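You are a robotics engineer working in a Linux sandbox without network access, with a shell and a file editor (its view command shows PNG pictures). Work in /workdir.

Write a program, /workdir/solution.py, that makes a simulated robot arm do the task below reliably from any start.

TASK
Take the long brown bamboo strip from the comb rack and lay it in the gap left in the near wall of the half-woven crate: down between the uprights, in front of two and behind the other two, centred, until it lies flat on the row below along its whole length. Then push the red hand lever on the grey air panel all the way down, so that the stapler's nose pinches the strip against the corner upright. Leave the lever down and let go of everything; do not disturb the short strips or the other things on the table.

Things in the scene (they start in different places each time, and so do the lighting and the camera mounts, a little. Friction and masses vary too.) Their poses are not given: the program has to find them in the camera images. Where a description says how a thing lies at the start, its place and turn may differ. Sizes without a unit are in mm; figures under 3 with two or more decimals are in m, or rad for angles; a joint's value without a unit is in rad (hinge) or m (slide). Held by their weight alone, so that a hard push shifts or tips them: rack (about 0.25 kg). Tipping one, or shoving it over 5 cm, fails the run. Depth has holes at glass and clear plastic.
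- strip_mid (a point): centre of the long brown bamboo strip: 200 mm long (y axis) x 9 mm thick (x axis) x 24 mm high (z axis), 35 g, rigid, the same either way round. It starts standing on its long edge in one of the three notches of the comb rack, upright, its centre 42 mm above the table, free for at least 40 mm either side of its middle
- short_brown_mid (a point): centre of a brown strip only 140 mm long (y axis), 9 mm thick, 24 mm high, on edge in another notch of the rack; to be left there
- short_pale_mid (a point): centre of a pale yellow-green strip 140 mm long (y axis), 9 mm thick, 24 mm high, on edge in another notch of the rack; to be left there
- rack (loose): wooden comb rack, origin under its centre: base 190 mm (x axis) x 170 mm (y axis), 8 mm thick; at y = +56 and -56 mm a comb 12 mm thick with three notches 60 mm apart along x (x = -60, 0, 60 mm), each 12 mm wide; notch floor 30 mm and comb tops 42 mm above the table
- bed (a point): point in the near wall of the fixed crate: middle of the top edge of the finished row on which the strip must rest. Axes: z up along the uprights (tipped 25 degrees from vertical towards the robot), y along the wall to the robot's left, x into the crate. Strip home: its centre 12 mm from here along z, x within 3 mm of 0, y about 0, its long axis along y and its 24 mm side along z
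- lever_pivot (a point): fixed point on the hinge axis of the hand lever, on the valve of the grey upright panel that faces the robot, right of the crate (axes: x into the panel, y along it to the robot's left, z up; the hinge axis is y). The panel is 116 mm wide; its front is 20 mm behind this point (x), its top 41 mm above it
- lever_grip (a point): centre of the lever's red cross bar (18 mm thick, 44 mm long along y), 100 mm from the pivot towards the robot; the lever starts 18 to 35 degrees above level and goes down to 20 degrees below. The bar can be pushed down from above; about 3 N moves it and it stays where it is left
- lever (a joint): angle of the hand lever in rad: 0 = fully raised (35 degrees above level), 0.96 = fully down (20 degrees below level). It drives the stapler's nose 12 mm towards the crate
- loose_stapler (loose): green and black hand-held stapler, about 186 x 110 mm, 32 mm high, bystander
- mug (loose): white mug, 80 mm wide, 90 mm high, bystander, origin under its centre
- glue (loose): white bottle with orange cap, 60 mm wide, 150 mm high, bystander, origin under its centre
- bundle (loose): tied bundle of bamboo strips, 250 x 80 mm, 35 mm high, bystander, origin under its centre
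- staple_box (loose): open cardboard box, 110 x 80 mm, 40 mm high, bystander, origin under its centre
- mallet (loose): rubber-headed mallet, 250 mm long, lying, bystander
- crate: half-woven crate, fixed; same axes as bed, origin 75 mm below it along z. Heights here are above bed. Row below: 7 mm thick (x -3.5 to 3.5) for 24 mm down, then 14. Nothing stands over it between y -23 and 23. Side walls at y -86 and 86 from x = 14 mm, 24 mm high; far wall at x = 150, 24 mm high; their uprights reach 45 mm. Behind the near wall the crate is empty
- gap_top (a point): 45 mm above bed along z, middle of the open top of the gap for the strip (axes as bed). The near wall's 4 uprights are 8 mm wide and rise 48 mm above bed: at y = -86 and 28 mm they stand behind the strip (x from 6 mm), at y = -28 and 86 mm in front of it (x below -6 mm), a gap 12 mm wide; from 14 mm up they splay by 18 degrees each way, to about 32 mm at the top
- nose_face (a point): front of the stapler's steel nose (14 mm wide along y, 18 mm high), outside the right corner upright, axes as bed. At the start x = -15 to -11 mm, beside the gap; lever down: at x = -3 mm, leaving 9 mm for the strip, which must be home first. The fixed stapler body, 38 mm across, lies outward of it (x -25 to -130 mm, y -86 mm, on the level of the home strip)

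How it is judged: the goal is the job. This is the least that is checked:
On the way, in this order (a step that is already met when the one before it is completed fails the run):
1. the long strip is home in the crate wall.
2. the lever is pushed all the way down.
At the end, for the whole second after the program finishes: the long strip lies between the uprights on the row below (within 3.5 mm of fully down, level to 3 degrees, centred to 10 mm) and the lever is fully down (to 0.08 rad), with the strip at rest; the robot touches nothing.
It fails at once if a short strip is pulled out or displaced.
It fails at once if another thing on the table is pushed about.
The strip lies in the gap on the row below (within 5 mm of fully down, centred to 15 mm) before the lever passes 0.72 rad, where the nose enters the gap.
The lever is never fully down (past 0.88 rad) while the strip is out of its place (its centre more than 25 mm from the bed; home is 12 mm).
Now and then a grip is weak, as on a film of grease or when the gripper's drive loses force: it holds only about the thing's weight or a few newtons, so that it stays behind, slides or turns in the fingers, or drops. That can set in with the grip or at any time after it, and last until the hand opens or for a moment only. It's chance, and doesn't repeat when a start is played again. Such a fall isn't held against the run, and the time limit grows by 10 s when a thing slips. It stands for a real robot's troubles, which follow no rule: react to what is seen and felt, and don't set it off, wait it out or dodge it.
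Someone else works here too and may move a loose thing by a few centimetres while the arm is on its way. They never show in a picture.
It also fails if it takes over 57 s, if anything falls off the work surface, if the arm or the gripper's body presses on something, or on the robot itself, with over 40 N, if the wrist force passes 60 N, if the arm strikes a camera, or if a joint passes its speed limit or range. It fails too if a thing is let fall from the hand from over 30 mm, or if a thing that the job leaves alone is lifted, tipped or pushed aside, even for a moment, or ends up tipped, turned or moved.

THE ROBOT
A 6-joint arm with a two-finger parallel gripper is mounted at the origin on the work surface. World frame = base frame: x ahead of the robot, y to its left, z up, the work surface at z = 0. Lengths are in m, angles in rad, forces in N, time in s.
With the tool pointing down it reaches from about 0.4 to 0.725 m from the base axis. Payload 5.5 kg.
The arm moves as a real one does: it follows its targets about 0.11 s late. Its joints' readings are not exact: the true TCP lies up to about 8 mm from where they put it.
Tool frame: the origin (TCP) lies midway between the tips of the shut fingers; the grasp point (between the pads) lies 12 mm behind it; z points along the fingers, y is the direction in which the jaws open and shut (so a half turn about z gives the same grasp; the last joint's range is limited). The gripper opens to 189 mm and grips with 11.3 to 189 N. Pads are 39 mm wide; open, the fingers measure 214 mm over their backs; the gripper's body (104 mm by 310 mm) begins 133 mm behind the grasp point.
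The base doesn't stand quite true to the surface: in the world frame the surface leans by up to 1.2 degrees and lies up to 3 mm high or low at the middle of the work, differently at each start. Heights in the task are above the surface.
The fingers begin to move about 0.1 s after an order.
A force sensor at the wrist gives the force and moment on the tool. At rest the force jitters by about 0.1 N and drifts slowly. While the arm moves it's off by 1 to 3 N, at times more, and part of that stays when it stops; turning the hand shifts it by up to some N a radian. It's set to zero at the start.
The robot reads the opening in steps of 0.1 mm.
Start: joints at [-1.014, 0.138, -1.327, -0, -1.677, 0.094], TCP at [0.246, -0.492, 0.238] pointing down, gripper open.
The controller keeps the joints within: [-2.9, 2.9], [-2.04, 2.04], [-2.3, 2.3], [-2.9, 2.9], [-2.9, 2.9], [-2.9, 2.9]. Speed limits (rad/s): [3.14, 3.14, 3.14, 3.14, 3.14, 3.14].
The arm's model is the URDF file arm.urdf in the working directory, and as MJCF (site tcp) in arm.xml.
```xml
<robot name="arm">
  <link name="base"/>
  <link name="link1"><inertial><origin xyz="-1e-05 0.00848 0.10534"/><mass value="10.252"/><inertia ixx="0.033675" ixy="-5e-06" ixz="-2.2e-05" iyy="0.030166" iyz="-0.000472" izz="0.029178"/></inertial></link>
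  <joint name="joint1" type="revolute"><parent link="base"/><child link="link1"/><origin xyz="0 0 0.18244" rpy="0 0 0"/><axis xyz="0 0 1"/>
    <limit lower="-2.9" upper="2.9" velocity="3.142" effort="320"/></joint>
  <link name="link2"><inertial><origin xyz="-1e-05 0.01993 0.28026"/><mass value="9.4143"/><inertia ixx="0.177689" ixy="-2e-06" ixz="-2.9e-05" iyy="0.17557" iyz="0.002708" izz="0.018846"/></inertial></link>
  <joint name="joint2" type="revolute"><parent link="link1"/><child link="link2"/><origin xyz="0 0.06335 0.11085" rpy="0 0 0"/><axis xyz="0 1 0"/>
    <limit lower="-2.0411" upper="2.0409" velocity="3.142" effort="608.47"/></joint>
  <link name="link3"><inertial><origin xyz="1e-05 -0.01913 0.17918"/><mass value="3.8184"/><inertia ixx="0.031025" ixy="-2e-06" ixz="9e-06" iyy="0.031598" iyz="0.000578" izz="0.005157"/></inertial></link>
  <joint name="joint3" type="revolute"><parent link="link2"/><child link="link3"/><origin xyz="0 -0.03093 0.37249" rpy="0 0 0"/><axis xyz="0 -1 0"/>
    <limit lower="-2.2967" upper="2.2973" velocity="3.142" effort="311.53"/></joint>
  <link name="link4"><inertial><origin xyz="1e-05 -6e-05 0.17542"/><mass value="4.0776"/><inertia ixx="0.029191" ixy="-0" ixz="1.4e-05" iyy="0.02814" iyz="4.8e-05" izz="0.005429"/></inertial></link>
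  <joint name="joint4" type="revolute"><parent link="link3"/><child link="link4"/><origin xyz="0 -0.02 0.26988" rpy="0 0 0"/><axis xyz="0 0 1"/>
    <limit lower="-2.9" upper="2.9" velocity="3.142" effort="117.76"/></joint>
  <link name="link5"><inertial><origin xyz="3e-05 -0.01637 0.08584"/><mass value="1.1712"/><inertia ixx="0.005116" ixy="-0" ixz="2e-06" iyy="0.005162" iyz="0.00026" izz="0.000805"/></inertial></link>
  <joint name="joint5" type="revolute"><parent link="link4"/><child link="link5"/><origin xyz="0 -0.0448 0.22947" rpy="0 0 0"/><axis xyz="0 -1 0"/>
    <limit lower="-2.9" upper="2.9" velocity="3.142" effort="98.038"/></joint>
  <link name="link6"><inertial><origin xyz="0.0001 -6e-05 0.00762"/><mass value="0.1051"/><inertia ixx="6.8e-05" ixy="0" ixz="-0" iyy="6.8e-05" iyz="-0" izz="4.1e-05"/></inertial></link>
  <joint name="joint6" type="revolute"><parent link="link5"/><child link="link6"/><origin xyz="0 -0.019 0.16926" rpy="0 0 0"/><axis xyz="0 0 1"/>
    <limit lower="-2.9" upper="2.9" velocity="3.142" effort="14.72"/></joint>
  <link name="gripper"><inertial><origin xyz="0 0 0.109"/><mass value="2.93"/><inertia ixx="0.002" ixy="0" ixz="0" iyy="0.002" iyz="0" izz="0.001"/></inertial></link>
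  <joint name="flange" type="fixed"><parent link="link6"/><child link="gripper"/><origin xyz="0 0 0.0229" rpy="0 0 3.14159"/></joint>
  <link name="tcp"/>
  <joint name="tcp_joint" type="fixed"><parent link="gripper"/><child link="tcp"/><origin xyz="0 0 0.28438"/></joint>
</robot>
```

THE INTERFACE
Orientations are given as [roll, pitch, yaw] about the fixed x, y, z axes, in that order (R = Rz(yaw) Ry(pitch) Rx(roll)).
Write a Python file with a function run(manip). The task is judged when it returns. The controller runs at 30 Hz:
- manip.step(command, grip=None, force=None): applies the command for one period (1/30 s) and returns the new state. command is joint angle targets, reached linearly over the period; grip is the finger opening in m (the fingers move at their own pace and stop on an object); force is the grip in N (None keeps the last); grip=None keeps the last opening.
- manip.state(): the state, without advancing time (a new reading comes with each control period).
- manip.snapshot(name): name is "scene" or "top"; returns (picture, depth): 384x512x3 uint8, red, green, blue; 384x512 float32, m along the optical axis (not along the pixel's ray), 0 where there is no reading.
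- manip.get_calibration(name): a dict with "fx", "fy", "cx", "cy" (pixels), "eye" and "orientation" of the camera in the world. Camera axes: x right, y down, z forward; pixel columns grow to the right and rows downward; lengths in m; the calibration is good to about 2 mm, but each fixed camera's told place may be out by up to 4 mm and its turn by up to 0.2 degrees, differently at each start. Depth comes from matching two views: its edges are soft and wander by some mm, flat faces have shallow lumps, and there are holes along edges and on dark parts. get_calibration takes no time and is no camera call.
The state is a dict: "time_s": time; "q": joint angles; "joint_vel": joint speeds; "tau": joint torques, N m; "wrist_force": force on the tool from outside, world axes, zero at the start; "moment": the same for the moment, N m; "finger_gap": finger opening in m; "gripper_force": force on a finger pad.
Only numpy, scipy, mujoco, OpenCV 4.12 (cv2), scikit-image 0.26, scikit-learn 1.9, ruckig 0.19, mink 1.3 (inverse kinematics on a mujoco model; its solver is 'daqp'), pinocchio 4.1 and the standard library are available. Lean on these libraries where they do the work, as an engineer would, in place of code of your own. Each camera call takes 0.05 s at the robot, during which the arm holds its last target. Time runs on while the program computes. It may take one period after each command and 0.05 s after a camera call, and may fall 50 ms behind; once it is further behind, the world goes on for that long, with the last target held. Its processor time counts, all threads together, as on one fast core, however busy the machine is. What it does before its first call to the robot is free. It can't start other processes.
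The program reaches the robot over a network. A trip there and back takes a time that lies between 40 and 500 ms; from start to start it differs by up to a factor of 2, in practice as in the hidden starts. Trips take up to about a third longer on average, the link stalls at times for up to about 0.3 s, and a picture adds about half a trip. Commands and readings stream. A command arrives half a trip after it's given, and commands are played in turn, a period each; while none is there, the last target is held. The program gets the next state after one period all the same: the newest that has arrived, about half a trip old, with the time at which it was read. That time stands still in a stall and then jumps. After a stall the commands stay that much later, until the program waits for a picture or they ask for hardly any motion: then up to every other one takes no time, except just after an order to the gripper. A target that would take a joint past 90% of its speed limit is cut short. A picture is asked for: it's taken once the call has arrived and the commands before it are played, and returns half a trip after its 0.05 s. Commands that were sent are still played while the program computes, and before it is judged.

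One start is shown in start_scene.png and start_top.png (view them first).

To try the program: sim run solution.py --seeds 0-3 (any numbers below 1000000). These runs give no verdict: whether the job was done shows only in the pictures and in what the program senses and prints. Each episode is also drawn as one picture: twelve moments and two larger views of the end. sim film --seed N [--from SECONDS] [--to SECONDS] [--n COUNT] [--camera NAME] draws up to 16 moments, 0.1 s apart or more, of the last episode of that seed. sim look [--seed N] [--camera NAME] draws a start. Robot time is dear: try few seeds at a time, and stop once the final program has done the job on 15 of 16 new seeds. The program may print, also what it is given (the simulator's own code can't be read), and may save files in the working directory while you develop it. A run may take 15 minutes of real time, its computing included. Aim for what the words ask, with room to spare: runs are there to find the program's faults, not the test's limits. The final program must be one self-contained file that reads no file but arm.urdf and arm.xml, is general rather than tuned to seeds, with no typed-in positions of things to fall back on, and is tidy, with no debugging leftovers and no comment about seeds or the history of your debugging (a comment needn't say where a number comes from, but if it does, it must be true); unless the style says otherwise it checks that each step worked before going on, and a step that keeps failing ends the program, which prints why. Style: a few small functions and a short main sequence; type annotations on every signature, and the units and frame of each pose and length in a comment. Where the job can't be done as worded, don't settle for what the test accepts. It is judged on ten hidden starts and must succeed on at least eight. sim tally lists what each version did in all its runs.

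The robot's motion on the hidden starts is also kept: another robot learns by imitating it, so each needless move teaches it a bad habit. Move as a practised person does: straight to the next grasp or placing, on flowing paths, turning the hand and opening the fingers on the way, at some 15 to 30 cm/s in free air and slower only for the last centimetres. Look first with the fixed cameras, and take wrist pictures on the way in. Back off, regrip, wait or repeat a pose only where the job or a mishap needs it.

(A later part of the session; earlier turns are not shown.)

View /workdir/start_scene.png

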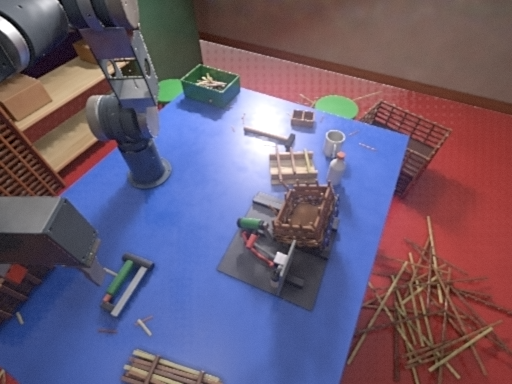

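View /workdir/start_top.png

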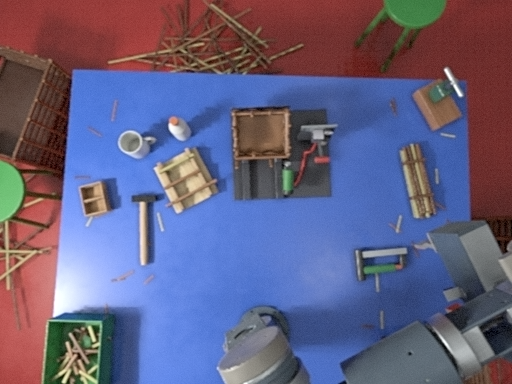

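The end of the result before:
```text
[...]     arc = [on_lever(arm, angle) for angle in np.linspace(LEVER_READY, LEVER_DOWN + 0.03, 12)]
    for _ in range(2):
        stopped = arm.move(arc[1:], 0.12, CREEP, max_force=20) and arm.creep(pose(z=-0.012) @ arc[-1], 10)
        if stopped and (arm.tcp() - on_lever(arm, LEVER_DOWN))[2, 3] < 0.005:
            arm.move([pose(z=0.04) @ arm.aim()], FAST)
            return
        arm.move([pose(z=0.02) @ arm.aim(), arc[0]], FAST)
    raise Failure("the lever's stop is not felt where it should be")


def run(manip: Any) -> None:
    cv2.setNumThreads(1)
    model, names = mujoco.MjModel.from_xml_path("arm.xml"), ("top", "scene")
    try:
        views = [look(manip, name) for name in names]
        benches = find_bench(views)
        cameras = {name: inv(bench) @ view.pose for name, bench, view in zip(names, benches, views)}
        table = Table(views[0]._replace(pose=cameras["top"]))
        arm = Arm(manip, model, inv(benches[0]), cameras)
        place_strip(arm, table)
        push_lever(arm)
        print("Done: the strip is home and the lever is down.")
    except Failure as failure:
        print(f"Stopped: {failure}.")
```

```bash
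cd /workdir && cat -n solution.py | sed -n 1,400p
```

```bash
cd /workdir && cat -n solution.py | sed -n 400,760p; cat rec_tail.py; sim tally
```

```text
     1	"""Lay the long bamboo strip in the crate's near wall, then push the stapler's lever down.
     2	
     3	Lengths are in m, angles in rad, forces in N and times in s; only box() takes mm.
     4	A pose is a 4x4 matrix. Poses and points are in the bench frame unless stated otherwise:
     5	origin on the table below the bed, z normal to the table, x into the crate, y to the left.
     6	Each camera is placed in that frame by its view of the fixture, and the arm by a view of its hand.
     7	"""
     8	import itertools
     9	from typing import Any, NamedTuple, Sequence
    10	
    11	import cv2
    12	import mink
    13	import mujoco
    14	import numpy as np
    15	import ruckig
    16	from numpy.linalg import inv, norm
    17	from scipy.interpolate import BSpline
    18	from scipy.spatial import KDTree
    19	from scipy.spatial.transform import Rotation
    20	
    21	Array = np.ndarray
    22	Box = tuple[Array, Array]  # pose in its model's frame, and half sizes
    23	Span = tuple[float, float]
    24	
    25	
    26	class Failure(Exception):
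    27	    """A step cannot be done; the message says why."""
    28	
    29	
    30	# ---------------------------------------------------------------- geometry
    31	
    32	def pose(x: float = 0, y: float = 0, z: float = 0, roll: float = 0, pitch: float = 0, yaw: float = 0) -> Array:
    33	    matrix = np.eye(4)
    34	    matrix[:3, :3] = Rotation.from_euler("xyz", [roll, pitch, yaw]).as_matrix()
    35	    matrix[:3, 3] = x, y, z
    36	    return matrix
    37	
    38	
    39	def from_vector(vector: Array) -> Array:
    40	    """The pose with position vector[:3] and rotation vector vector[3:]."""
    41	    matrix = np.eye(4)
    42	    matrix[:3, :3] = Rotation.from_rotvec(vector[3:]).as_matrix()
    43	    matrix[:3, 3] = vector[:3]
    44	    return matrix
    45	
    46	
    47	def nudged(frame: Array, vector: Array) -> Array:
    48	    """A frame shifted by vector[:3] and turned about its origin by the rotation vector vector[3:], in outer axes."""
    49	    matrix = from_vector(vector) @ frame
    50	    matrix[:3, 3] = frame[:3, 3] + vector[:3]
    51	    return matrix
    52	
    53	
    54	def apply(frame: Array, points: Array) -> Array:
    55	    """Take points from a frame into the frame that its pose is given in."""
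    56	    return points @ frame[:3, :3].T + frame[:3, 3]
    57	
    58	
    59	def distance(a: Array, b: Array) -> float:
    60	    """The distance between the origins of two poses."""
    61	    return float(norm((a - b)[:3, 3]))
    62	
    63	
    64	def unit(vectors: Array) -> Array:
    65	    return vectors / norm(vectors, axis=-1, keepdims=True)
    66	
    67	
    68	def dot(a: Array, b: Array) -> Array:
    69	    return (a * b).sum(-1)
    70	
    71	
    72	def box(x: Span, y: Span, z: Span, frame: Array = np.eye(4)) -> Box:
    73	    """A box from its extents in mm along the axes of a frame."""
    74	    low, high = np.sort([x, y, z]).T / 1000
    75	    return frame @ pose(*(low + high) / 2), (high - low) / 2
    76	
    77	
    78	def ticks(half: float, step: float) -> Array:
    79	    """Evenly spread places within +-half, about a step apart."""
    80	    count = max(1, round(2 * half / step))
    81	    return (np.arange(count) - (count - 1) / 2) * 2 * half / count
    82	
    83	
    84	class Model:
    85	    """A rigid thing made of boxes, with sample points on its faces and edges, all in its own frame."""
    86	
    87	    def __init__(self, boxes: list[Box], step: float, screens: Sequence[Box] = ()) -> None:
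    88	        self.boxes = [*boxes, *screens]  # screens hide samples but have none
    89	        faces, edges = [], []
    90	        for (frame, half), axes in itertools.product(boxes, ([0, 1, 2], [1, 2, 0], [2, 0, 1])):
    91	            (a, b, c), (ha, hb, hc), mid = frame[:3, axes].T, half[axes], frame[:3, 3]
    92	            for s, u, v in itertools.product((-1, 1), ticks(hb - 0.004, step), ticks(hc - 0.004, step)):
    93	                faces.append((mid + s * ha * a + u * b + v * c, s * a))
    94	            for s, t, u in itertools.product((-1, 1), (-1, 1), ticks(ha - 0.001, step / 2)):
    95	                edges.append((mid + u * a + s * hb * b + t * hc * c, s * b, t * c))
    96	        self.faces = np.stack(faces, 1)  # points, normals
    97	        self.edges = np.stack(edges, 1)  # points, normals of the two faces that meet there
    98	
    99	    def cast(self, origin: Array, rays: Array) -> Array:
   100	        """How many ray lengths from the origin each ray meets the model (inf if it misses)."""
   101	        first = np.full(len(rays), np.inf)
   102	        for frame, half in self.boxes:
   103	            along = rays @ frame[:3, :3] + 1e-12
   104	            mid, span = -apply(inv(frame), origin) / along, half / abs(along)
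   105	            enter, leave = (mid - span).max(1), (mid + span).min(1)
   106	            first = np.where(enter < leave, np.minimum(first, enter), first)
   107	        return first
   108	
   109	    def surface(self, eye: Array) -> tuple[Array, Array]:
   110	        """Face points seen from an eye, and their normals."""
   111	        points, normals = self.faces[:, dot(self.faces[1], unit(eye - self.faces[0])) > 0.3]
   112	        seen = self.cast(eye, points - eye) > 0.9999
   113	        return points[seen], normals[seen]
   114	
   115	    def outline(self, eye: Array) -> tuple[Array, Array]:
   116	        """Outline points seen from an eye, and their outward directions across the line of sight."""
   117	        points, a, b = self.edges
   118	        points, a, b = self.edges[:, dot(a, eye - points) * dot(b, eye - points) < 0]
   119	        out = unit(np.cross(np.cross(a, b), points - eye))
   120	        out *= np.sign(dot(out, a + b))[:, None]
   121	        seen = np.all([self.cast(eye, points + margin * out - eye) > 1.015 for margin in (0.0005, 0.005)], 0)
   122	        return points[seen], out[seen]
   123	
   124	
   125	# ---------------------------------------------------------------- shapes of the things
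   126	
   127	BED = pose(z=0.1075, pitch=np.radians(-25))
   128	PIVOT = pose(0.062, -0.190, 0.128)
   129	LEVER_LENGTH, BAR_RADIUS = 0.100, 0.009
   130	LEVER_READY, LEVER_DOWN = np.radians([43, -20])  # above level: just over the highest start, and the stop
   131	UPRIGHTS = [box((0, 5 * side), (-4, 4), (0, 36), BED @ pose(0.006 * side, y, 0.014, pitch=side * np.radians(18)))
   132	            for y, side in ((-0.086, 1), (-0.028, -1), (0.028, 1), (0.086, -1))]
   133	WALLS = [box((-3.5, 3.5), (-90, 90), (-75, 0), BED), box((146, 154), (-90, 90), (-75, 24), BED),
   134	         box((14, 150), (-90, -82), (-75, 24), BED), box((14, 150), (82, 90), (-75, 24), BED)]
   135	FLOOR = box((5, 145), (-80, 80), (-75, -68.5), BED)
   136	PLATE = box((-133.7, 198), (-251.7, 106.8), (0, 4))
   137	PANEL = box((81.7, 87.7), (-248, -132), (4, 171))
   138	FIXTURE = Model([PLATE, PANEL, FLOOR, *UPRIGHTS], 0.010, screens=WALLS)
   139	
   140	NOTCHES = (-0.06, 0.0, 0.06)  # x in the rack's frame
   141	NOTCH_HEIGHT = 0.042  # of a strip's centre
   142	COMBS = Model([box((-95, 95), (-85, 85), (0, 8)), *(box((-95, 95), (y - 6, y + 6), (8, 42)) for y in (-56, 56))], 0.008)
   143	RACK = Model([*COMBS.boxes, *(box((-4.5, 4.5), (-65, 65), (30, 54), pose(x)) for x in NOTCHES)], 0.008)
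   144	STRIP = Model([box((-4.5, 4.5), (-100, 100), (-12, 12))], 0.005)
   145	ON_TABLE = (0.02, 0.02, 0, 0, 0, 0.1)  # spread, for refine(), of a thing that stands on the table
   146	HOME = BED @ pose(z=0.012)
   147	
   148	DOWN = pose(roll=np.pi, yaw=-np.pi / 2)  # tool pointing along -z, jaws along x
   149	GRASP = pose(z=-0.006) @ DOWN  # TCP in the strip's frame
   150	
   151	
   152	def hand_model(gap: float) -> Model:
   153	    """The gripper's body and its two bent fingers at an opening, in the tool frame."""
   154	    boxes = [box((-35.3, 35.3), (-155, 155), (-284.4, -162))]
   155	    for turn in (0, np.pi):
   156	        pad = pose(yaw=turn) @ pose(y=gap / 2)
   157	        boxes += [box((-19.5, 19.5), (0, 12.5), (-48, 0), pad),
   158	                  box((-19.5, 19.5), (0, 12.5), (-37, 0), pad @ pose(z=-0.048, roll=0.27)),
   159	                  box((-19.5, 19.5), (0, 13.5), (-52, 0), pad @ pose(0, 0.010, -0.085, roll=-0.12))]
   160	    return Model(boxes, 0.008, screens=[box((-30, 30), (-100, 100), (-162, -140))])
   161	
   162	
   163	# ---------------------------------------------------------------- seeing
   164	
   165	class View(NamedTuple):
   166	    colour: Array  # RGB with the brightness toned down, so that glints and shadows make weak edges
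   167	    depth: Array  # along the optical axis, nan without a reading
   168	    lens: Array  # fx, fy, cx, cy in pixels
   169	    pose: Array  # of the camera
   170	
   171	    def read(self, image: Array, points: Array) -> Array:
   172	        """The values of one of this view's images where the points appear."""
   173	        local = apply(inv(self.pose), points)
   174	        pixels = (local[..., :2] / local[..., 2:] * self.lens[:2] + self.lens[2:]).astype(np.float32)
   175	        shape = pixels.shape[:-1] + image.shape[2:]
   176	        if not pixels.size:
   177	            return np.zeros(shape)
   178	        blend = cv2.INTER_CUBIC if image.ndim == 3 else cv2.INTER_LINEAR
   179	        return cv2.remap(image, pixels.reshape(len(pixels), -1, 2), None, blend).reshape(shape)
   180	
   181	    def rays(self, points: Array) -> Array:
   182	        return unit(points - self.pose[:3, 3])
   183	
   184	    def beyond(self, points: Array) -> Array:
   185	        """How far behind each point, along the line of sight, the measured surface lies."""
   186	        local = apply(inv(self.pose), points)
   187	        return (self.read(self.depth, points) / local[..., 2] - 1) * norm(local, axis=-1)
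   188	
   189	    def cloud(self) -> Array:
   190	        """The measured point of each pixel."""
   191	        (row, column), (fx, fy, cx, cy) = np.indices(self.depth.shape), self.lens
   192	        return apply(self.pose, np.dstack([(column - cx) / fx * self.depth, (row - cy) / fy * self.depth, self.depth]))
   193	
   194	
   195	def look(manip: Any, name: str, camera: Array | None = None) -> View:
   196	    """Take a picture. Without the camera's pose in the bench frame, the view is in the robot's frame."""
   197	    rgb, depth = manip.snapshot(name)
   198	    told = manip.get_calibration(name)
   199	    return View(cv2.transform(rgb.astype(np.float32), np.eye(3) - 0.8 / 3),
   200	                np.where(depth > 0, depth, np.nan).astype(np.float32),
   201	                np.array([told[key] for key in ("fx", "fy", "cx", "cy")]),
   202	                pose(*told["eye"], *told["orientation"]) if camera is None else camera)
   203	
   204	
   205	def edge_offsets(view: View, points: Array, out: Array, reach: float) -> tuple[Array, Array]:
   206	    """Distance along `out` from each outline point to a colour edge nearby, and that edge's weight (0 to 1)."""
   207	    steps = np.arange(-2 * reach - 0.003, 2 * reach + 0.0031, 0.001)
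   208	    colours = view.read(view.colour, points[:, None] + steps[:, None] * out[:, None])
   209	    contrast, steps = norm(colours[:, 4:] - colours[:, :-4], axis=-1), steps[3:-3]
   210	    before, here, after = contrast[:, :-2], contrast[:, 1:-1], contrast[:, 2:]
   211	    peaks = here * (here >= before) * (here > after)
   212	    best = np.arange(len(points)), (peaks * np.exp(-0.5 * (steps / reach) ** 2)).argmax(1)
   213	    offsets = steps[best[1]] + 0.0005 * (after - before)[best] / np.maximum((2 * here - before - after)[best], 1e-3)
   214	    hidden = view.beyond(points) < -0.02
   215	    return offsets, np.minimum(1, (peaks[best] / 25) ** 2) * ~hidden
   216	
   217	
   218	def refine(model: Model, guess: Array, views: list[View], spread: Sequence[float]) -> Array:
   219	    """Fit a model's faces to depth and its outline to colour edges.
   220	
   221	    spread: the guess's likely error along and about the model's axes; 0 fixes that freedom.
   222	    """
   223	    prior, change = np.diag(np.maximum(spread, 1e-6) ** -2.0), np.zeros(6)
   224	    eyes = [apply(inv(guess), view.pose[:3, 3]) for view in views]
   225	    samples = [(*model.surface(eye), *model.outline(eye)) for eye in eyes]
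   226	    for reach in (0.012, 0.012, 0.008, 0.008, 0.005, 0.005, 0.003, 0.003, 0.003):
   227	        fit = guess @ from_vector(change)
   228	        turn, lhs, rhs = fit[:3, :3].T, prior.copy(), -prior @ change
   229	        for view, (face, normal, edge, out) in zip(views, samples):
   230	            depths = view.beyond(apply(fit, face)) * dot(view.rays(apply(fit, face)), normal @ turn)
   231	            offsets, strength = edge_offsets(view, apply(fit, edge), out @ turn, reach)
   232	            for point, way, miss, trust in ((face, normal, depths, 1 / 0.004 ** 2),
   233	                                            (edge, out, offsets, strength / 0.002 ** 2)):
   234	                weight = np.nan_to_num(trust / (1 + (miss / reach) ** 2) ** 2)
   235	                jacobian = np.c_[way, np.cross(point, way)]
   236	                lhs += jacobian.T * weight @ jacobian
   237	                rhs += jacobian.T * weight @ np.nan_to_num(miss)
   238	        change += np.linalg.solve(lhs, rhs)
   239	    return guess @ from_vector(change)
   240	
   241	
   242	def search(model: Model, points: Array, yaws: Array, cell: float) -> Array:
   243	    """Rough pose of a model standing on the plane z = 0 of the points' frame, by matching height maps."""
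   244	    low, high = model.edges[0].min(0), model.edges[0].max(0)
   245	    points = points[(points[..., 2] > -0.01) & (points[..., 2] < high[2] + 0.025)]
   246	    corner = points[:, :2].min(0)
   247	    cells = np.round((points[:, :2] - corner) / cell).astype(int)
   248	    height = np.full(cells.max(0) + 1, -1, np.float32)
   249	    np.maximum.at(height, tuple(cells.T), points[:, 2].astype(np.float32))
   250	    known = (height > -1).astype(np.float32)
   251	    height *= known
   252	
   253	    mid, half = (high + low)[:2] / 2, (high - low)[:2] / 2 + 0.015
   254	    radius = int(norm(half) / cell)
   255	    size = (2 * radius + 1,) * 2
   256	    grid = (np.indices(size).reshape(2, -1).T - radius) * cell
   257	    tops = 1 - model.cast(np.c_[grid + mid, np.ones(len(grid))], np.tile([0, 0, -1], (len(grid), 1)))
   258	    template = np.c_[np.maximum(tops, 0), (abs(grid) < half).all(1)].reshape(*size, 2).astype(np.float32)
   259	    scores = []
   260	    for yaw in np.degrees(yaws):
   261	        top, mask = cv2.split(cv2.warpAffine(template, cv2.getRotationMatrix2D((radius, radius), yaw, 1), size))
   262	        terms = (height, 4 * top), (known, -2 * top ** 2), (height ** 2, -mask)
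   263	        scores.append(sum(cv2.matchTemplate(*term, cv2.TM_CCORR) for term in terms))
   264	    turn, *place = np.unravel_index(np.argmax(scores), np.shape(scores))
   265	    return pose(*corner + (np.array(place) + radius) * cell, yaw=yaws[turn]) @ pose(*-mid)
   266	
   267	
   268	def find_table(view: View) -> Array:
   269	    """A frame lying in the table's surface, in the frame of the view."""
   270	    points = view.cloud()[::3, ::3].reshape(-1, 3)
   271	    points = points[(abs(points[:, 2]) < 0.03) & (norm(points, axis=1) < 0.9) & (points[:, 0] > 0.15)]
   272	    design, keep = np.c_[points[:, :2], np.ones(len(points))], slice(None)
   273	    for tolerance in (0.012, 0.006, 0.004, 0.003, 0.003):
   274	        plane = np.linalg.lstsq(design[keep], points[keep, 2], rcond=None)[0]
   275	        keep = abs(design @ plane - points[:, 2]) < tolerance
   276	    return pose(z=plane[2], roll=plane[1], pitch=-plane[0])
   277	
   278	
   279	def agreement(model: Model, place: Array, views: list[View]) -> float:
   280	    """The share of a placed model's unhidden surface that the depth pictures confirm."""
   281	    past = np.hstack([view.beyond(apply(place, model.surface(apply(inv(place), view.pose[:3, 3]))[0]))
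   282	                      for view in views])
   283	    return (abs(past) < 0.012).sum() / max(1, (past > -0.012).sum())
   284	
   285	
   286	def fit_on_table(model: Model, guesses: list[Array], views: list[View], least: float, name: str) -> Array:
   287	    """The best fit, from some guesses, of a thing that stands on the table; it needs the least agreement given."""
   288	    fits = [refine(model, guess, views, ON_TABLE) for guess in guesses]
   289	    shares = [agreement(model, fit, views) for fit in fits]
   290	    if max(shares) < least:
   291	        raise Failure(f"the {name} is not in sight")
   292	    return refine(model, fits[np.argmax(shares)], views, ON_TABLE)
   293	
   294	
   295	def find_bench(views: list[View]) -> list[Array]:
   296	    """The bench frame's pose in the robot's frame according to each view, the one from above first."""
   297	    tables = [find_table(view) for view in views]
   298	    rough = search(FIXTURE, apply(inv(tables[0]), views[0].cloud()), ticks(np.pi / 4, np.radians(3)), 0.008)
   299	    return [fit_on_table(FIXTURE, [table @ rough], [view], 0.88, "crate") for view, table in zip(views, tables)]
   300	
   301	
   302	def find_rack(views: list[View], last: Array | None = None) -> Array:
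   303	    """The rack's pose, looked for around its last one or else all over the table."""
   304	    near, extent, turn = (np.eye(4), 0.75, np.pi / 2) if last is None else (last, 0.24, 0.5)
   305	    points = apply(inv(near), np.vstack([view.cloud() for view in views]))
   306	    rough = near @ search(RACK, points[(abs(points[..., :2]) < extent).all(-1)], ticks(turn, np.radians(5)), 0.006)
   307	    return fit_on_table(RACK, [rough] if last is None else [rough, last], views, 0.7, "rack")
   308	
   309	
   310	def past_top(strips: Sequence[Array], view: View) -> Array:
   311	    """For each strip pose, how far the camera sees past each of some points along the strip's top edge."""
   312	    edges = np.array([np.linspace([x, -0.1, 0.012], [x, 0.1, 0.012], 51) for x in (-0.005, 0, 0.005)])
   313	    return np.fmin.reduce(view.beyond(np.array([apply(strip, edges) for strip in strips])), axis=1)
   314	
   315	
   316	def find_racked_strip(top: View, rack: Array) -> Array:
   317	    """The long strip's pose in the rack's frame: it is the one that fills its notch's line for 200 mm."""
   318	    options = [rack @ pose(x, 0, NOTCH_HEIGHT) for x in NOTCHES]
   319	    strip = options[np.nanmean(past_top(options, top).clip(0.015, 0.04), 1).argmin()]
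   320	    return inv(rack) @ refine(STRIP, strip, [top], (0.001, 0.01, 0, 0, 0, 0.005))
   321	
   322	
   323	def find_slide(middle: Array, views: list[View]) -> float:
   324	    """How far a strip lies along a frame's y axis, by the ends of the brown ridge that it makes in the pictures."""
   325	    line, score = apply(middle, np.outer(np.linspace(-0.15, 0.15, 301), [0, 1, 0])), 0
   326	    for view in views:
   327	        across = unit(np.cross(view.rays(line), middle[:3, 1]))[:, None] * [[-0.002], [0.002], [-0.018], [0.018]]
   328	        red, green, blue = view.read(view.colour, line[:, None] + across).T
   329	        ridge = [1, 1, -1, -1] @ np.minimum(red - green, green - blue + 10)
   330	        ridge[view.beyond(line) < -0.04] = np.nan
   331	        rise = np.nan_to_num(np.convolve(ridge, np.sign(np.arange(7, -8, -1)), "valid"))
   332	        score = score + rise[:-200] - rise[200:]
   333	    return (np.argmax(score) - len(score) // 2) / 1000
   334	
   335	
   336	def strip_is_at(strip: Array, top: View) -> bool:
   337	    """Whether the view from above shows a strip's top edge at a pose. Depth reads so thin an edge a little too far."""
   338	    past = past_top([strip], top)
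   339	    past = past[past > -0.1]
   340	    return len(past) > 10 and np.mean(abs(past - 0.006) < 0.012) > 0.65 and np.median(past) > 0.0025
   341	
   342	
   343	def strip_is_home(top: View, first: View) -> bool:
   344	    """Whether the view from above shows the strip down in the gap and centred; `first` shows the gap empty."""
   345	    change = top._replace(colour=top.colour - first.colour)
   346	    return strip_is_at(HOME, top) and abs(find_slide(HOME @ pose(-0.002, 0, 0.011), [top, change])) < 0.009
   347	
   348	
   349	def wooden_points(view: View) -> Array:
   350	    """The brown and tan points that a view shows on and just above the table."""
   351	    points = view.cloud()
   352	    red, green, blue = cv2.split(view.colour)
   353	    return points[(red - blue > 15) & (green - blue > 0.2 * (red - blue)) & (abs(points[..., 2] - 0.11) < 0.12)]
   354	
   355	
   356	def find_stray_strip(top: View, known: Array, near: Array) -> Array:
   357	    """Find a strip dropped near a point, as wood that is not at the known points.
   358	
   359	    Returns the pose of a strip on edge whose top lies where the dropped one's does.
   360	    """
   361	    points = wooden_points(top)
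   362	    points = points[norm((points - near)[:, :2], axis=1) < 0.28]
   363	    points = points[KDTree(known).query(points, distance_upper_bound=0.008)[0] > 0.008]
   364	    if len(points) > 40:
   365	        ends = points[np.random.default_rng(0).integers(len(points), size=(2, 400))]
   366	        along, offsets = unit(ends[1] - ends[0] + 1e-9)[:, None], points - ends.mean(0)[:, None]
   367	        inside = (norm(np.cross(offsets, along), axis=-1) < 0.014) & (abs(dot(offsets, along)) < 0.115)
   368	        points = points[inside[inside.sum(1).argmax()]]
   369	    if len(points) <= 40:
   370	        raise Failure("the dropped strip is not in sight")
   371	    for _ in range(3):
   372	        along = np.linalg.svd(points - points.mean(0), full_matrices=False)[2][0]
   373	        across = unit(np.cross(along, [0, 0, 1]))
   374	        strip = pose(*points.mean(0))
   375	        strip[:3, :3] = np.c_[across, along, np.cross(across, along)]
   376	        _, y, z = apply(inv(strip), points).T
   377	        face = np.percentile(z, 85)
   378	        points = points[z > face - 0.012]
   379	    if np.ptp(y) < 0.15:
   380	        raise Failure("too little of the dropped strip is in sight")
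   381	    strip = strip @ pose(y=(y.min() + y.max()) / 2, z=face)
   382	    return strip @ pose(y=find_slide(strip, [top]), z=-0.012)
   383	
   384	
   385	def hand_fits(tcp: Array, opening: float, points: Array) -> bool:
   386	    """Whether the hand can come down along its axis to a pose without meeting the points."""
   387	    x, y, z = apply(inv(tcp), points[points[..., 2] < 0.22]).T
   388	    fingers = (abs(x) < 0.02) & (abs(abs(y) - opening / 2 - 0.007) < 0.006) & (z < 0)
   389	    body = (abs(x) < 0.05) & (abs(y) < 0.16) & (z < np.where(abs(y) < 0.09, -0.135, -0.155))
   390	    return (fingers | body).sum() < 8
   391	
   392	
   393	# ---------------------------------------------------------------- moving
   394	
   395	PERIOD = 1 / 30
   396	FAST, NEAR, TIGHT, CREEP = 0.30, 0.09, 0.05, 0.012  # TCP speeds: free air, near things, in a slot, feeling for contact
   397	LEAD = 0.0025  # how far a creeping command may run ahead of the measured TCP; this bounds the contact force
   398	STICTION = np.array([2.0, 3.0, 5.8, 3.4, 3.4, 1.8]) / 1000  # servo error at which each joint breaks free
   399	SERVO_TIME = 0.25  # in which the servos take up a steady load by themselves
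   400	FIRM, LIGHT = 20.0, 11.3  # grip forces; a light grip lets the strip slide in the fingers when it meets the bed
```

```text
   400	FIRM, LIGHT = 20.0, 11.3  # grip forces; a light grip lets the strip slide in the fingers when it meets the bed
   401	EMPTY, EDGEWISE = 0.007, 0.012  # finger gaps below which the hand holds nothing, or the strip's 9 mm
   402	
   403	
   404	class Path:
   405	    """A smooth curve of poses from the first node to the last, drawn towards those between."""
   406	
   407	    def __init__(self, nodes: list[Array]) -> None:
   408	        poses, degree = np.array(nodes), min(3, len(nodes) - 1)
   409	        turns = Rotation.from_matrix(poses[:, :3, :3] @ poses[0, :3, :3].T).as_rotvec()
   410	        knots = np.pad(np.linspace(0, 1, len(nodes) - degree + 1), degree, "edge")
   411	        self.start, self.places = nodes[0], np.linspace(0, 1, 400)
   412	        self.spline = BSpline(knots, np.c_[(poses - poses[0])[:, :3, 3], turns], degree)
   413	        steps = np.diff(self.spline(self.places), axis=0) * [1, 1, 1, 0.2, 0.2, 0.2]  # a radian counts as 0.2 m
   414	        self.lengths = np.r_[0, norm(steps, axis=1).cumsum()]
   415	        self.length = self.lengths[-1]
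   416	
   417	    def at(self, length: float) -> Array:
   418	        return nudged(self.start, self.spline(np.interp(length, self.lengths, self.places)))
   419	
   420	
   421	class Arm:
   422	    """Streams TCP poses to the robot."""
   423	
   424	    def __init__(self, manip: Any, model: mujoco.MjModel, base: Array, cameras: dict[str, Array]) -> None:
   425	        self.manip, self.state = manip, manip.state()
   426	        self.target, self.actual = mink.Configuration(model, self.state["q"]), mink.Configuration(model)
   427	        self.task = mink.FrameTask("tcp", "site", position_cost=1.0, orientation_cost=0.3)
   428	        self.limits = [mink.ConfigurationLimit(model, min_distance_from_limits=0.03)]
   429	        self.base, self.cameras = base, cameras  # poses of the robot's frame and of the cameras
   430	        self.error = np.zeros(6)  # shift and turn from where the joints put the TCP to where it was last seen
   431	        self.tare = np.zeros(3)  # wrist force of the free hand, robot's axes
   432	        self.sent = self.target.q  # joint angles of the last command, without the friction offset
   433	        self.heading, self.taken_up = np.zeros(6), np.zeros(6)  # each joint's direction (-1 to 1), now and smoothed
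   434	        self.speed = 0.0  # at the end of the last move
   435	        self.last_held = np.zeros(3)  # TCP position when the closed fingers last had something between them
   436	        self.opening, self.squeeze = self.state["finger_gap"], FIRM
   437	
   438	    def by_joints(self, joints: mink.Configuration) -> Array:
   439	        return self.base @ joints.get_transform_frame_to_world("tcp", "site").as_matrix()
   440	
   441	    def tcp(self) -> Array:
   442	        """The TCP's pose by the latest joint readings."""
   443	        self.actual.update(self.state["q"])
   444	        return nudged(self.by_joints(self.actual), self.error)
   445	
   446	    def aim(self) -> Array:
   447	        """The TCP's pose by the latest command."""
   448	        return nudged(self.by_joints(self.target), self.error)
   449	
   450	    def force(self) -> Array:
   451	        return self.base[:3, :3] @ (self.state["wrist_force"] - self.tare)
   452	
   453	    def gap(self) -> float:
   454	        return self.state["finger_gap"]
   455	
   456	    def facing(self, goal: Array) -> Array:
   457	        """Of a TCP pose and its half turn about the fingers, the nearer one within the last joint's range."""
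   458	        (x0, y0, _), (x1, y1, _) = apply(inv(self.base), np.array([self.aim()[:3, 3], goal[:3, 3]]))
   459	        unturned = self.target.q[5] + np.arctan2(y1, x1) - np.arctan2(y0, x0)
   460	        options = np.array([goal, goal @ pose(yaw=np.pi)])
   461	        turns = Rotation.from_matrix(options[:, :3, :3] @ self.aim()[:3, :3].T).as_rotvec()[:, 2]
   462	        return options[np.argmin(abs(turns) + 10 * (abs(unturned - turns) > 2.6))]
   463	
   464	    def friction_offset(self) -> Array:
   465	        """Extra joint angles that carry a reversing joint through its friction, so that the hand keeps its line."""
   466	        self.heading = np.clip(self.heading + (self.target.q - self.sent) / 0.0015, -1, 1)
   467	        self.taken_up += (self.heading - self.taken_up) * PERIOD / SERVO_TIME
   468	        self.sent = self.target.q
   469	        return STICTION * (self.heading - self.taken_up)
   470	
   471	    def hold(self, periods: int) -> None:
   472	        for _ in range(periods):
   473	            holding = self.opening == 0 and self.gap() > EMPTY
   474	            self.state = self.manip.step(self.target.q + self.friction_offset(), self.opening, self.squeeze)
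   475	            if holding:
   476	                self.last_held = self.tcp()[:3, 3]
   477	
   478	    def send(self, goal: Array) -> None:
   479	        """Command a TCP pose for one period."""
   480	        self.task.set_target(mink.SE3.from_matrix(inv(self.base) @ nudged(goal, -self.error)))
   481	        for _ in range(3):
   482	            step = mink.solve_ik(self.target, [self.task], 1.0, "daqp", 1e-6, limits=self.limits)
   483	            self.target.integrate_inplace(step, 1.0)
   484	        if distance(self.aim(), goal) > 0.005:
   485	            raise Failure("the hand cannot reach where it has to go")
   486	        self.hold(1)
   487	
   488	    def move(self, via: list[Array], speed: float, end_speed: float = 0.0,
   489	             max_force: float = np.inf, min_gap: float = -np.inf) -> bool:
   490	        """Sweep to the last pose on a spline shaped by the others. False if the force or the gap cut it short."""
   491	        path = Path([self.aim(), *via])
   492	        timing, plan, now = ruckig.Ruckig(1, PERIOD), ruckig.InputParameter(1), ruckig.OutputParameter(1)
   493	        plan.current_position, plan.current_velocity = [0.0], [self.speed]
   494	        plan.target_position, plan.target_velocity = [path.length], [end_speed]
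   495	        plan.max_velocity, plan.max_acceleration, plan.max_jerk = [speed], [0.7], [4.0]
   496	        self.speed, complete = 0.0, True
   497	        while timing.update(plan, now) == ruckig.Result.Working:
   498	            now.pass_to_input(plan)
   499	            self.send(path.at(now.new_position[0]))
   500	            if norm(self.force()) > max_force:
   501	                self.send(self.tcp())
   502	                return False
   503	            if self.gap() < min_gap:
   504	                plan.control_interface, plan.target_velocity, complete = ruckig.ControlInterface.Velocity, [0.0], False
   505	        if complete:
   506	            self.speed = end_speed
   507	        return complete
   508	
   509	    def creep(self, goal: Array, force: float, min_gap: float = -np.inf) -> bool:
   510	        """Feel the way straight towards a pose. True if something pushed back with the force first."""
   511	        path, done = Path([self.aim(), goal]), 0.0
   512	        way, self.speed = unit((goal - self.aim())[:3, 3]), 0.0
   513	        for _ in range(round((3 * path.length / CREEP + 1) / PERIOD)):
   514	            reached = path.length - (goal - self.tcp())[:3, 3] @ way
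   515	            if -self.force() @ way > force:
   516	                self.send(path.at(reached))
   517	                return True
   518	            if reached > path.length - 0.0005 or self.gap() < min_gap:
   519	                break
   520	            done = np.clip(reached + LEAD, done, done + CREEP * PERIOD)
   521	            self.send(path.at(done))
   522	        return False
   523	
   524	    def grip(self, opening: float) -> None:
   525	        """Move the fingers until they reach an opening or stop on something."""
   526	        self.opening, before = opening, self.gap()
   527	        for _ in range(45):
   528	            last = self.state
   529	            self.hold(1)
   530	            still = self.state["time_s"] > last["time_s"] and abs(self.gap() - last["finger_gap"]) < 0.0002
   531	            if abs(self.gap() - opening) < 0.003 or (still and abs(self.gap() - before) > 0.003):
   532	                return
   533	
   534	    def look_around(self) -> list[View]:
   535	        """Take both pictures of the resting hand, and measure in them how far the joint readings are off."""
   536	        self.hold(2)
   537	        views, from_tool = [], []
   538	        for name, camera in self.cameras.items():
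   539	            views.append(look(self.manip, name, camera))
   540	            self.state = self.manip.state()
   541	            told = nudged(self.tcp(), -self.error)
   542	            from_tool.append(views[-1]._replace(pose=inv(told) @ camera))
   543	        off = refine(hand_model(self.gap()), np.eye(4), from_tool, [0.01] * 3 + [0.005] * 3)
   544	        self.error = np.r_[told[:3, :3] @ off[:3, 3], told[:3, :3] @ Rotation.from_matrix(off[:3, :3]).as_rotvec()]
   545	        self.tare = self.state["wrist_force"]
   546	        return views
   547	
   548	
   549	# ---------------------------------------------------------------- the job
   550	
   551	OPEN, AJAR = 0.040, 0.028  # finger openings to take the strip and to let it go
   552	PLAY = 0.0035  # how far the fingers may move to either side between the middle uprights
   553	HOVER = 0.05  # height above a grasp at which the hand is looked at
   554	
   555	
   556	class Table:
   557	    """The first view of the table from above, and where the rack and the racked strip are."""
   558	
   559	    def __init__(self, top: View) -> None:
   560	        self.top = top
   561	        self.rack = self.first_rack = find_rack([top])
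   562	        self.notch = find_racked_strip(top, self.rack)  # the long strip in the rack's frame
   563	
   564	    def other_wood(self) -> Array:
   565	        """The wooden points of the first picture less the long strip's, the rack's taken to where it is now."""
   566	        points = wooden_points(self.top)
   567	        local = apply(inv(self.first_rack), points)
   568	        on_rack = (abs(local) < [0.105, 0.125, 0.07]).all(1)
   569	        on_strip = (abs(apply(inv(self.notch), local)) < [0.012, 0.11, 0.03]).all(1)
   570	        return np.vstack([points[~on_rack], apply(self.rack, np.vstack([local[on_rack & ~on_strip], COMBS.faces[0]]))])
   571	
   572	
   573	def aloft(tcp: Array) -> Array:
   574	    """A TCP pose taken to travelling height, which rises with the crate towards its far wall."""
   575	    return pose(z=0.21 + 0.6 * max(0, tcp[0, 3] + 0.08) - tcp[2, 3]) @ tcp
   576	
   577	
   578	def over_gap(arm: Arm, z: float, x: float = 0.0, y: float = 0.0) -> Array:
   579	    """The TCP pose that holds the strip this far from home, along the bed's axes."""
   580	    return arm.facing(HOME @ pose(x, y, z) @ GRASP)
   581	
   582	
   583	def on_lever(arm: Arm, angle: float) -> Array:
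   584	    """The TCP pose that puts the shut fingertips on the red bar with the lever at an angle above level.
   585	
   586	    On the way down to level the tips draw back over the bar, so that friction helps instead of jamming the lever.
   587	    """
   588	    bar = PIVOT @ pose(-LEVER_LENGTH * np.cos(angle), 0, LEVER_LENGTH * np.sin(angle))
   589	    return arm.facing(bar @ pose(-0.006 + 0.017 * max(angle, 0), 0, BAR_RADIUS) @ DOWN)
   590	
   591	
   592	def take_from_rack(arm: Arm, table: Table) -> None:
   593	    """Close the fingers on the middle of the long strip in its notch, after a last look from close above it."""
   594	    hold = inv(table.rack) @ arm.facing(table.rack @ table.notch @ GRASP)  # TCP in the rack's frame
   595	    arm.opening, arm.squeeze = OPEN, FIRM
   596	    for _ in range(3):
   597	        hover = pose(z=HOVER) @ table.rack @ hold
   598	        arm.move([aloft(hover), hover] if distance(hover, arm.aim()) > 0.15 else [hover], FAST)
   599	        table.rack = find_rack(arm.look_around(), table.rack)
   600	        if arm.move([pose(z=z) @ table.rack @ hold for z in (0.045, 0.035, 0.025, 0)], NEAR, max_force=10):
   601	            return arm.grip(0)
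   602	    raise Failure("the fingers keep meeting something on their way down to the strip")
   603	
   604	
   605	def take_stray(arm: Arm, table: Table, top: View) -> None:
   606	    """Close the fingers on the middle of a strip that is neither in its notch nor home."""
   607	    strip = find_stray_strip(top, table.other_wood(), arm.last_held)
   608	    x, y, z = (inv(HOME) @ strip)[:3, 3]
   609	    if abs(x) < 0.02 and abs(y) < 0.04 and abs(z) < 0.04 and abs(strip[1, 1]) > 0.95:
   610	        grasp = over_gap(arm, max(z, 0), x)
   611	    else:
   612	        grasp = arm.facing(strip @ GRASP)
   613	        if not hand_fits(grasp @ pose(z=-0.018), OPEN, top.cloud()):
   614	            raise Failure("the dropped strip lies where the hand cannot get at its middle")
   615	    arm.opening, arm.squeeze = OPEN, FIRM
   616	    hover = grasp @ pose(z=-0.065)
   617	    arm.move([aloft(arm.aim()), aloft(hover), aloft(hover), hover], FAST)
   618	    arm.look_around()
   619	    arm.move([grasp @ pose(z=-z) for z in (0.05, 0.04, 0.022)], NEAR, CREEP, max_force=10)
   620	    if arm.creep(grasp @ pose(z=min(0, grasp[2, 3] - 0.003)), 6):  # the tips stay 3 mm above the table
   621	        arm.move([arm.aim() @ pose(z=-0.0025)], TIGHT)
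   622	        arm.hold(4)
   623	    arm.grip(0)
   624	
   625	
   626	def carry(arm: Arm) -> bool:
   627	    """Lift the strip out and bring it over the gap. False if it left the fingers."""
   628	    grasp = arm.aim()
   629	    via = [pose(z=0.07) @ grasp, aloft(grasp), over_gap(arm, 0.12), over_gap(arm, 0.07)]
   630	    return (arm.move([grasp @ pose(z=-0.014)], TIGHT, TIGHT, min_gap=EMPTY)
   631	            and arm.move(via if distance(grasp, HOME) > 0.05 else via[-1:], FAST, min_gap=EMPTY))
   632	
   633	
   634	def stand_on_edge(arm: Arm) -> None:
   635	    """Roll a strip that is held across its width onto its edge, by running its near side over the front uprights."""
   636	    arm.squeeze = LIGHT
   637	    arm.move([over_gap(arm, z, -0.009) for z in (0.06, 0.052, 0.042)], TIGHT, CREEP)
   638	    arm.creep(over_gap(arm, -0.003, -0.007), 40, min_gap=EDGEWISE)
   639	    if arm.gap() > EDGEWISE:
   640	        raise Failure("the strip does not roll onto its edge")
   641	
   642	
   643	def seat(arm: Arm, y: float) -> None:
   644	    """Push the strip down the gap until the bed pushes back, with a higher grip if the fingers run out of room."""
   645	    arm.squeeze = LIGHT
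   646	    if arm.move([over_gap(arm, z, y=y) for z in (0.012, 0.004)], TIGHT, CREEP, max_force=35, min_gap=EMPTY):
   647	        for _ in range(4):
   648	            if arm.creep(over_gap(arm, -0.004, y=y), 10, min_gap=EMPTY) or arm.gap() < EMPTY:
   649	                return
   650	            arm.grip(AJAR)
   651	            arm.move([over_gap(arm, 0.006, y=y)], TIGHT)
   652	            arm.hold(4)
   653	            arm.grip(0)
   654	
   655	
   656	def centre(arm: Arm, slide: float) -> None:
   657	    """Work a strip that lies on the bed, held `slide` off its middle, to the centre in short strokes."""
   658	    for _ in range(6):
   659	        off = arm.tcp()[1, 3] + slide
   660	        if abs(off) < 0.006:
   661	            return
   662	        stroke = np.clip(off / 2, -PLAY, PLAY)
   663	        for opening, y in ((AJAR, stroke), (0.0, -stroke)):
   664	            arm.grip(opening)
   665	            slide = off - arm.tcp()[1, 3]
   666	            arm.move([pose(y=y - arm.aim()[1, 3]) @ arm.aim()], TIGHT)
   667	            arm.hold(8)
   668	
   669	
   670	def lay(arm: Arm) -> None:
   671	    """Lower the strip between the uprights until the bed pushes back, let go and draw the fingers out."""
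   672	    views = arm.look_around()
   673	    slide = find_slide(pose(*(arm.tcp() @ inv(GRASP))[:3, 3]), views)
   674	    if arm.gap() > EDGEWISE:
   675	        stand_on_edge(arm)
   676	    else:
   677	        arm.move([over_gap(arm, z) for z in (0.064, 0.058, 0.05, 0.03)], TIGHT, TIGHT, max_force=15, min_gap=EMPTY)
   678	    seat(arm, np.clip(-slide / 2, -0.002, 0.002))
   679	    if arm.gap() > EMPTY:
   680	        centre(arm, slide)
   681	    arm.grip(AJAR)
   682	    if distance(arm.aim(), BED) < 0.05:
   683	        arm.move([over_gap(arm, 0.05)], NEAR, NEAR)
   684	
   685	
   686	def look_from(arm: Arm, place: Array) -> View:
   687	    """Rise, shut the fingers, go to a TCP pose near the lever and return the view from above."""
   688	    arm.opening = 0.0
   689	    rise = [arm.aim() @ pose(z=-0.05)] if distance(arm.aim(), HOME) < 0.1 else [aloft(arm.aim())] * 2
   690	    arm.move([*rise, aloft(place), place] if distance(arm.aim(), place) > 0.15 else [place], FAST)
   691	    return arm.look_around()[0]
   692	
   693	
   694	def place_strip(arm: Arm, table: Table) -> None:
   695	    """Get the strip home, taking it again after a slip, and end above the lever."""
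   696	    take_from_rack(arm, table)
   697	    for tries_left in (3, 2, 1, 0):
   698	        ready, held = on_lever(arm, LEVER_READY), arm.gap() > EMPTY
   699	        if held and carry(arm):
   700	            lay(arm)
   701	            if strip_is_home(look_from(arm, ready), table.top):
   702	                return
   703	        if not tries_left:
   704	            raise Failure("the strip is not home after four tries")
   705	        if held and norm(arm.last_held - (table.rack @ table.notch)[:3, 3]) < 0.02:
   706	            print("The strip stayed in its notch; taking it again.")
   707	            take_from_rack(arm, table)
   708	            continue
   709	        print("The strip may not be home; looking for it.")
   710	        top = look_from(arm, pose(y=-0.1) @ ready)
   711	        if strip_is_home(top, table.top):
   712	            look_from(arm, ready)
   713	            return
   714	        table.rack = find_rack([top], table.rack)
   715	        if strip_is_at(table.rack @ table.notch, top):
   716	            take_from_rack(arm, table)
   717	        else:
   718	            take_stray(arm, table, top)
   719	
   720	
   721	def push_lever(arm: Arm) -> None:
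   722	    """Push the bar down along its arc until the lever's stop is felt, then lift off."""
   723	    arc = [on_lever(arm, angle) for angle in np.linspace(LEVER_READY, LEVER_DOWN + 0.03, 12)]
   724	    for _ in range(2):
   725	        stopped = arm.move(arc[1:], 0.12, CREEP, max_force=20) and arm.creep(pose(z=-0.012) @ arc[-1], 10)
   726	        if stopped and (arm.tcp() - on_lever(arm, LEVER_DOWN))[2, 3] < 0.005:
   727	            arm.move([pose(z=0.04) @ arm.aim()], FAST)
   728	            return
   729	        arm.move([pose(z=0.02) @ arm.aim(), arc[0]], FAST)
   730	    raise Failure("the lever's stop is not felt where it should be")
   731	
   732	
   733	def run(manip: Any) -> None:
   734	    cv2.setNumThreads(1)
   735	    model, names = mujoco.MjModel.from_xml_path("arm.xml"), ("top", "scene")
   736	    try:
   737	        views = [look(manip, name) for name in names]
   738	        benches = find_bench(views)
   739	        cameras = {name: inv(bench) @ view.pose for name, bench, view in zip(names, benches, views)}
   740	        table = Table(views[0]._replace(pose=cameras["top"]))
   741	        arm = Arm(manip, model, inv(benches[0]), cameras)
   742	        place_strip(arm, table)
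   743	        push_lever(arm)
   744	        print("Done: the strip is home and the lever is down.")
   745	    except Failure as failure:
   746	        print(f"Stopped: {failure}.")

import pickle as _pk, traceback as _tb
np.set_printoptions(precision=2,suppress=True,linewidth=170)
class _Rec:
    def __init__(s,m): s.m=m;s.log=dict(shots=[],steps=[])
    def state(s): return s.m.state()
    def get_calibration(s,n): return s.m.get_calibration(n)
    def snapshot(s,n):
        r=s.m.snapshot(n);s.log['shots'].append((n,r,s.m.state(),len(s.log['steps'])));n=='scene' and len(s.log['shots'])>4 and s.dump();return r
    def dump(s):
        s.log['cal']={n:s.m.get_calibration(n) for n in('top','scene')}
        name='data/%s_%d.pkl'%(globals().get('TAG','run'),s.log['cal']['top']['eye'][0]*1e7)
        with open(name,'wb') as f:_pk.dump(s.log,f)
        return name
    def step(s,q,g=None,f=None):
        st=s.m.step(q,g,f);s.log['steps'].append((np.array(q),g,f,st));return st
def _vec(T): return np.r_[T[:3,3]*1e3,Rotation.from_matrix(T[:3,:3]).as_euler('xyz',degrees=True)].round(1)
def _spy(n,fmt):
    f=globals()[n]
    def g(*a,**k):
        r=f(*a,**k);print(' ',n,fmt(r));return r
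    globals()[n]=g
for _n in('find_rack','find_racked_strip','find_stray_strip'):_spy(_n,_vec)
for _n in('find_slide','strip_is_home','hand_fits'):_spy(_n,str)
_creep=Arm.creep;_move=Arm.move
def _c(s,goal,*a,**k):
    t=s.state['time_s'];r=_creep(s,goal,*a,**k);print('  creep',r,'%.1f-%.1f'%(t,s.state['time_s']),_vec(inv(goal)@s.tcp())[:3],s.force().round(1),round(s.gap(),4));return r
def _m(s,*a,**k):
    r=_move(s,*a,**k)
    if not r:print('  move cut',s.state['time_s'],_vec(s.tcp())[:3],s.force().round(1),round(s.gap(),4))
    return r
Arm.creep=_c;Arm.move=_m
_run=run
def run(manip):
    r=_Rec(manip)
    try:_run(r)
    except Exception: print(_tb.format_exc())
    print(r.dump())
versions 1-2: 9 runs
version 3, probe.py: 1 runs, on seeds 0; peak wrist force 43 N, highest fall 0 mm, largest shift of a thing to be left alone 4 mm
version 4, probe.py: 5 runs, on seeds 1-5; peak wrist force 25 N, highest fall 0 mm, largest shift of a thing to be left alone 5 mm
version 5, rec.py: 4 runs, on seeds 3,6-8; peak wrist force 84 N, highest fall 0 mm, largest shift of a thing to be left alone 4 mm
version 6, rec.py: 3 runs, on seeds 1,3,8; peak wrist force 28 N, highest fall 0 mm, largest shift of a thing to be left alone 4 mm
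version 7, drop.py: 1 runs, on seeds 4; peak wrist force 42 N, highest fall 147 mm, largest shift of a thing to be left alone 2 mm
version 8, drop.py: 1 runs, on seeds 9; peak wrist force 26 N, highest fall 0 mm, largest shift of a thing to be left alone 14 mm
version 9, drop.py: 2 runs, on seeds 4,10; peak wrist force 27 N, highest fall 146 mm, largest shift of a thing to be left alone 1 mm
version 10, drop.py: 1 runs, on seeds 4; peak wrist force 25 N, highest fall 1 mm, largest shift of a thing to be left alone 3 mm
version 11, drop.py: 1 runs, on seeds 11; peak wrist force 25 N, highest fall 33 mm, largest shift of a thing to be left alone 1 mm
version 12, drop.py: 1 runs, on seeds 5; peak wrist force 27 N, highest fall 27 mm, largest shift of a thing to be left alone 1 mm
version 13, drop.py: 1 runs, on seeds 12; peak wrist force 26 N, highest fall 60 mm, largest shift of a thing to be left alone 10 mm
version 14, drop.py: 1 runs, on seeds 13; peak wrist force 4 N, highest fall 132 mm, largest shift of a thing to be left alone 0 mm
The program as it stands hasn't run.
```

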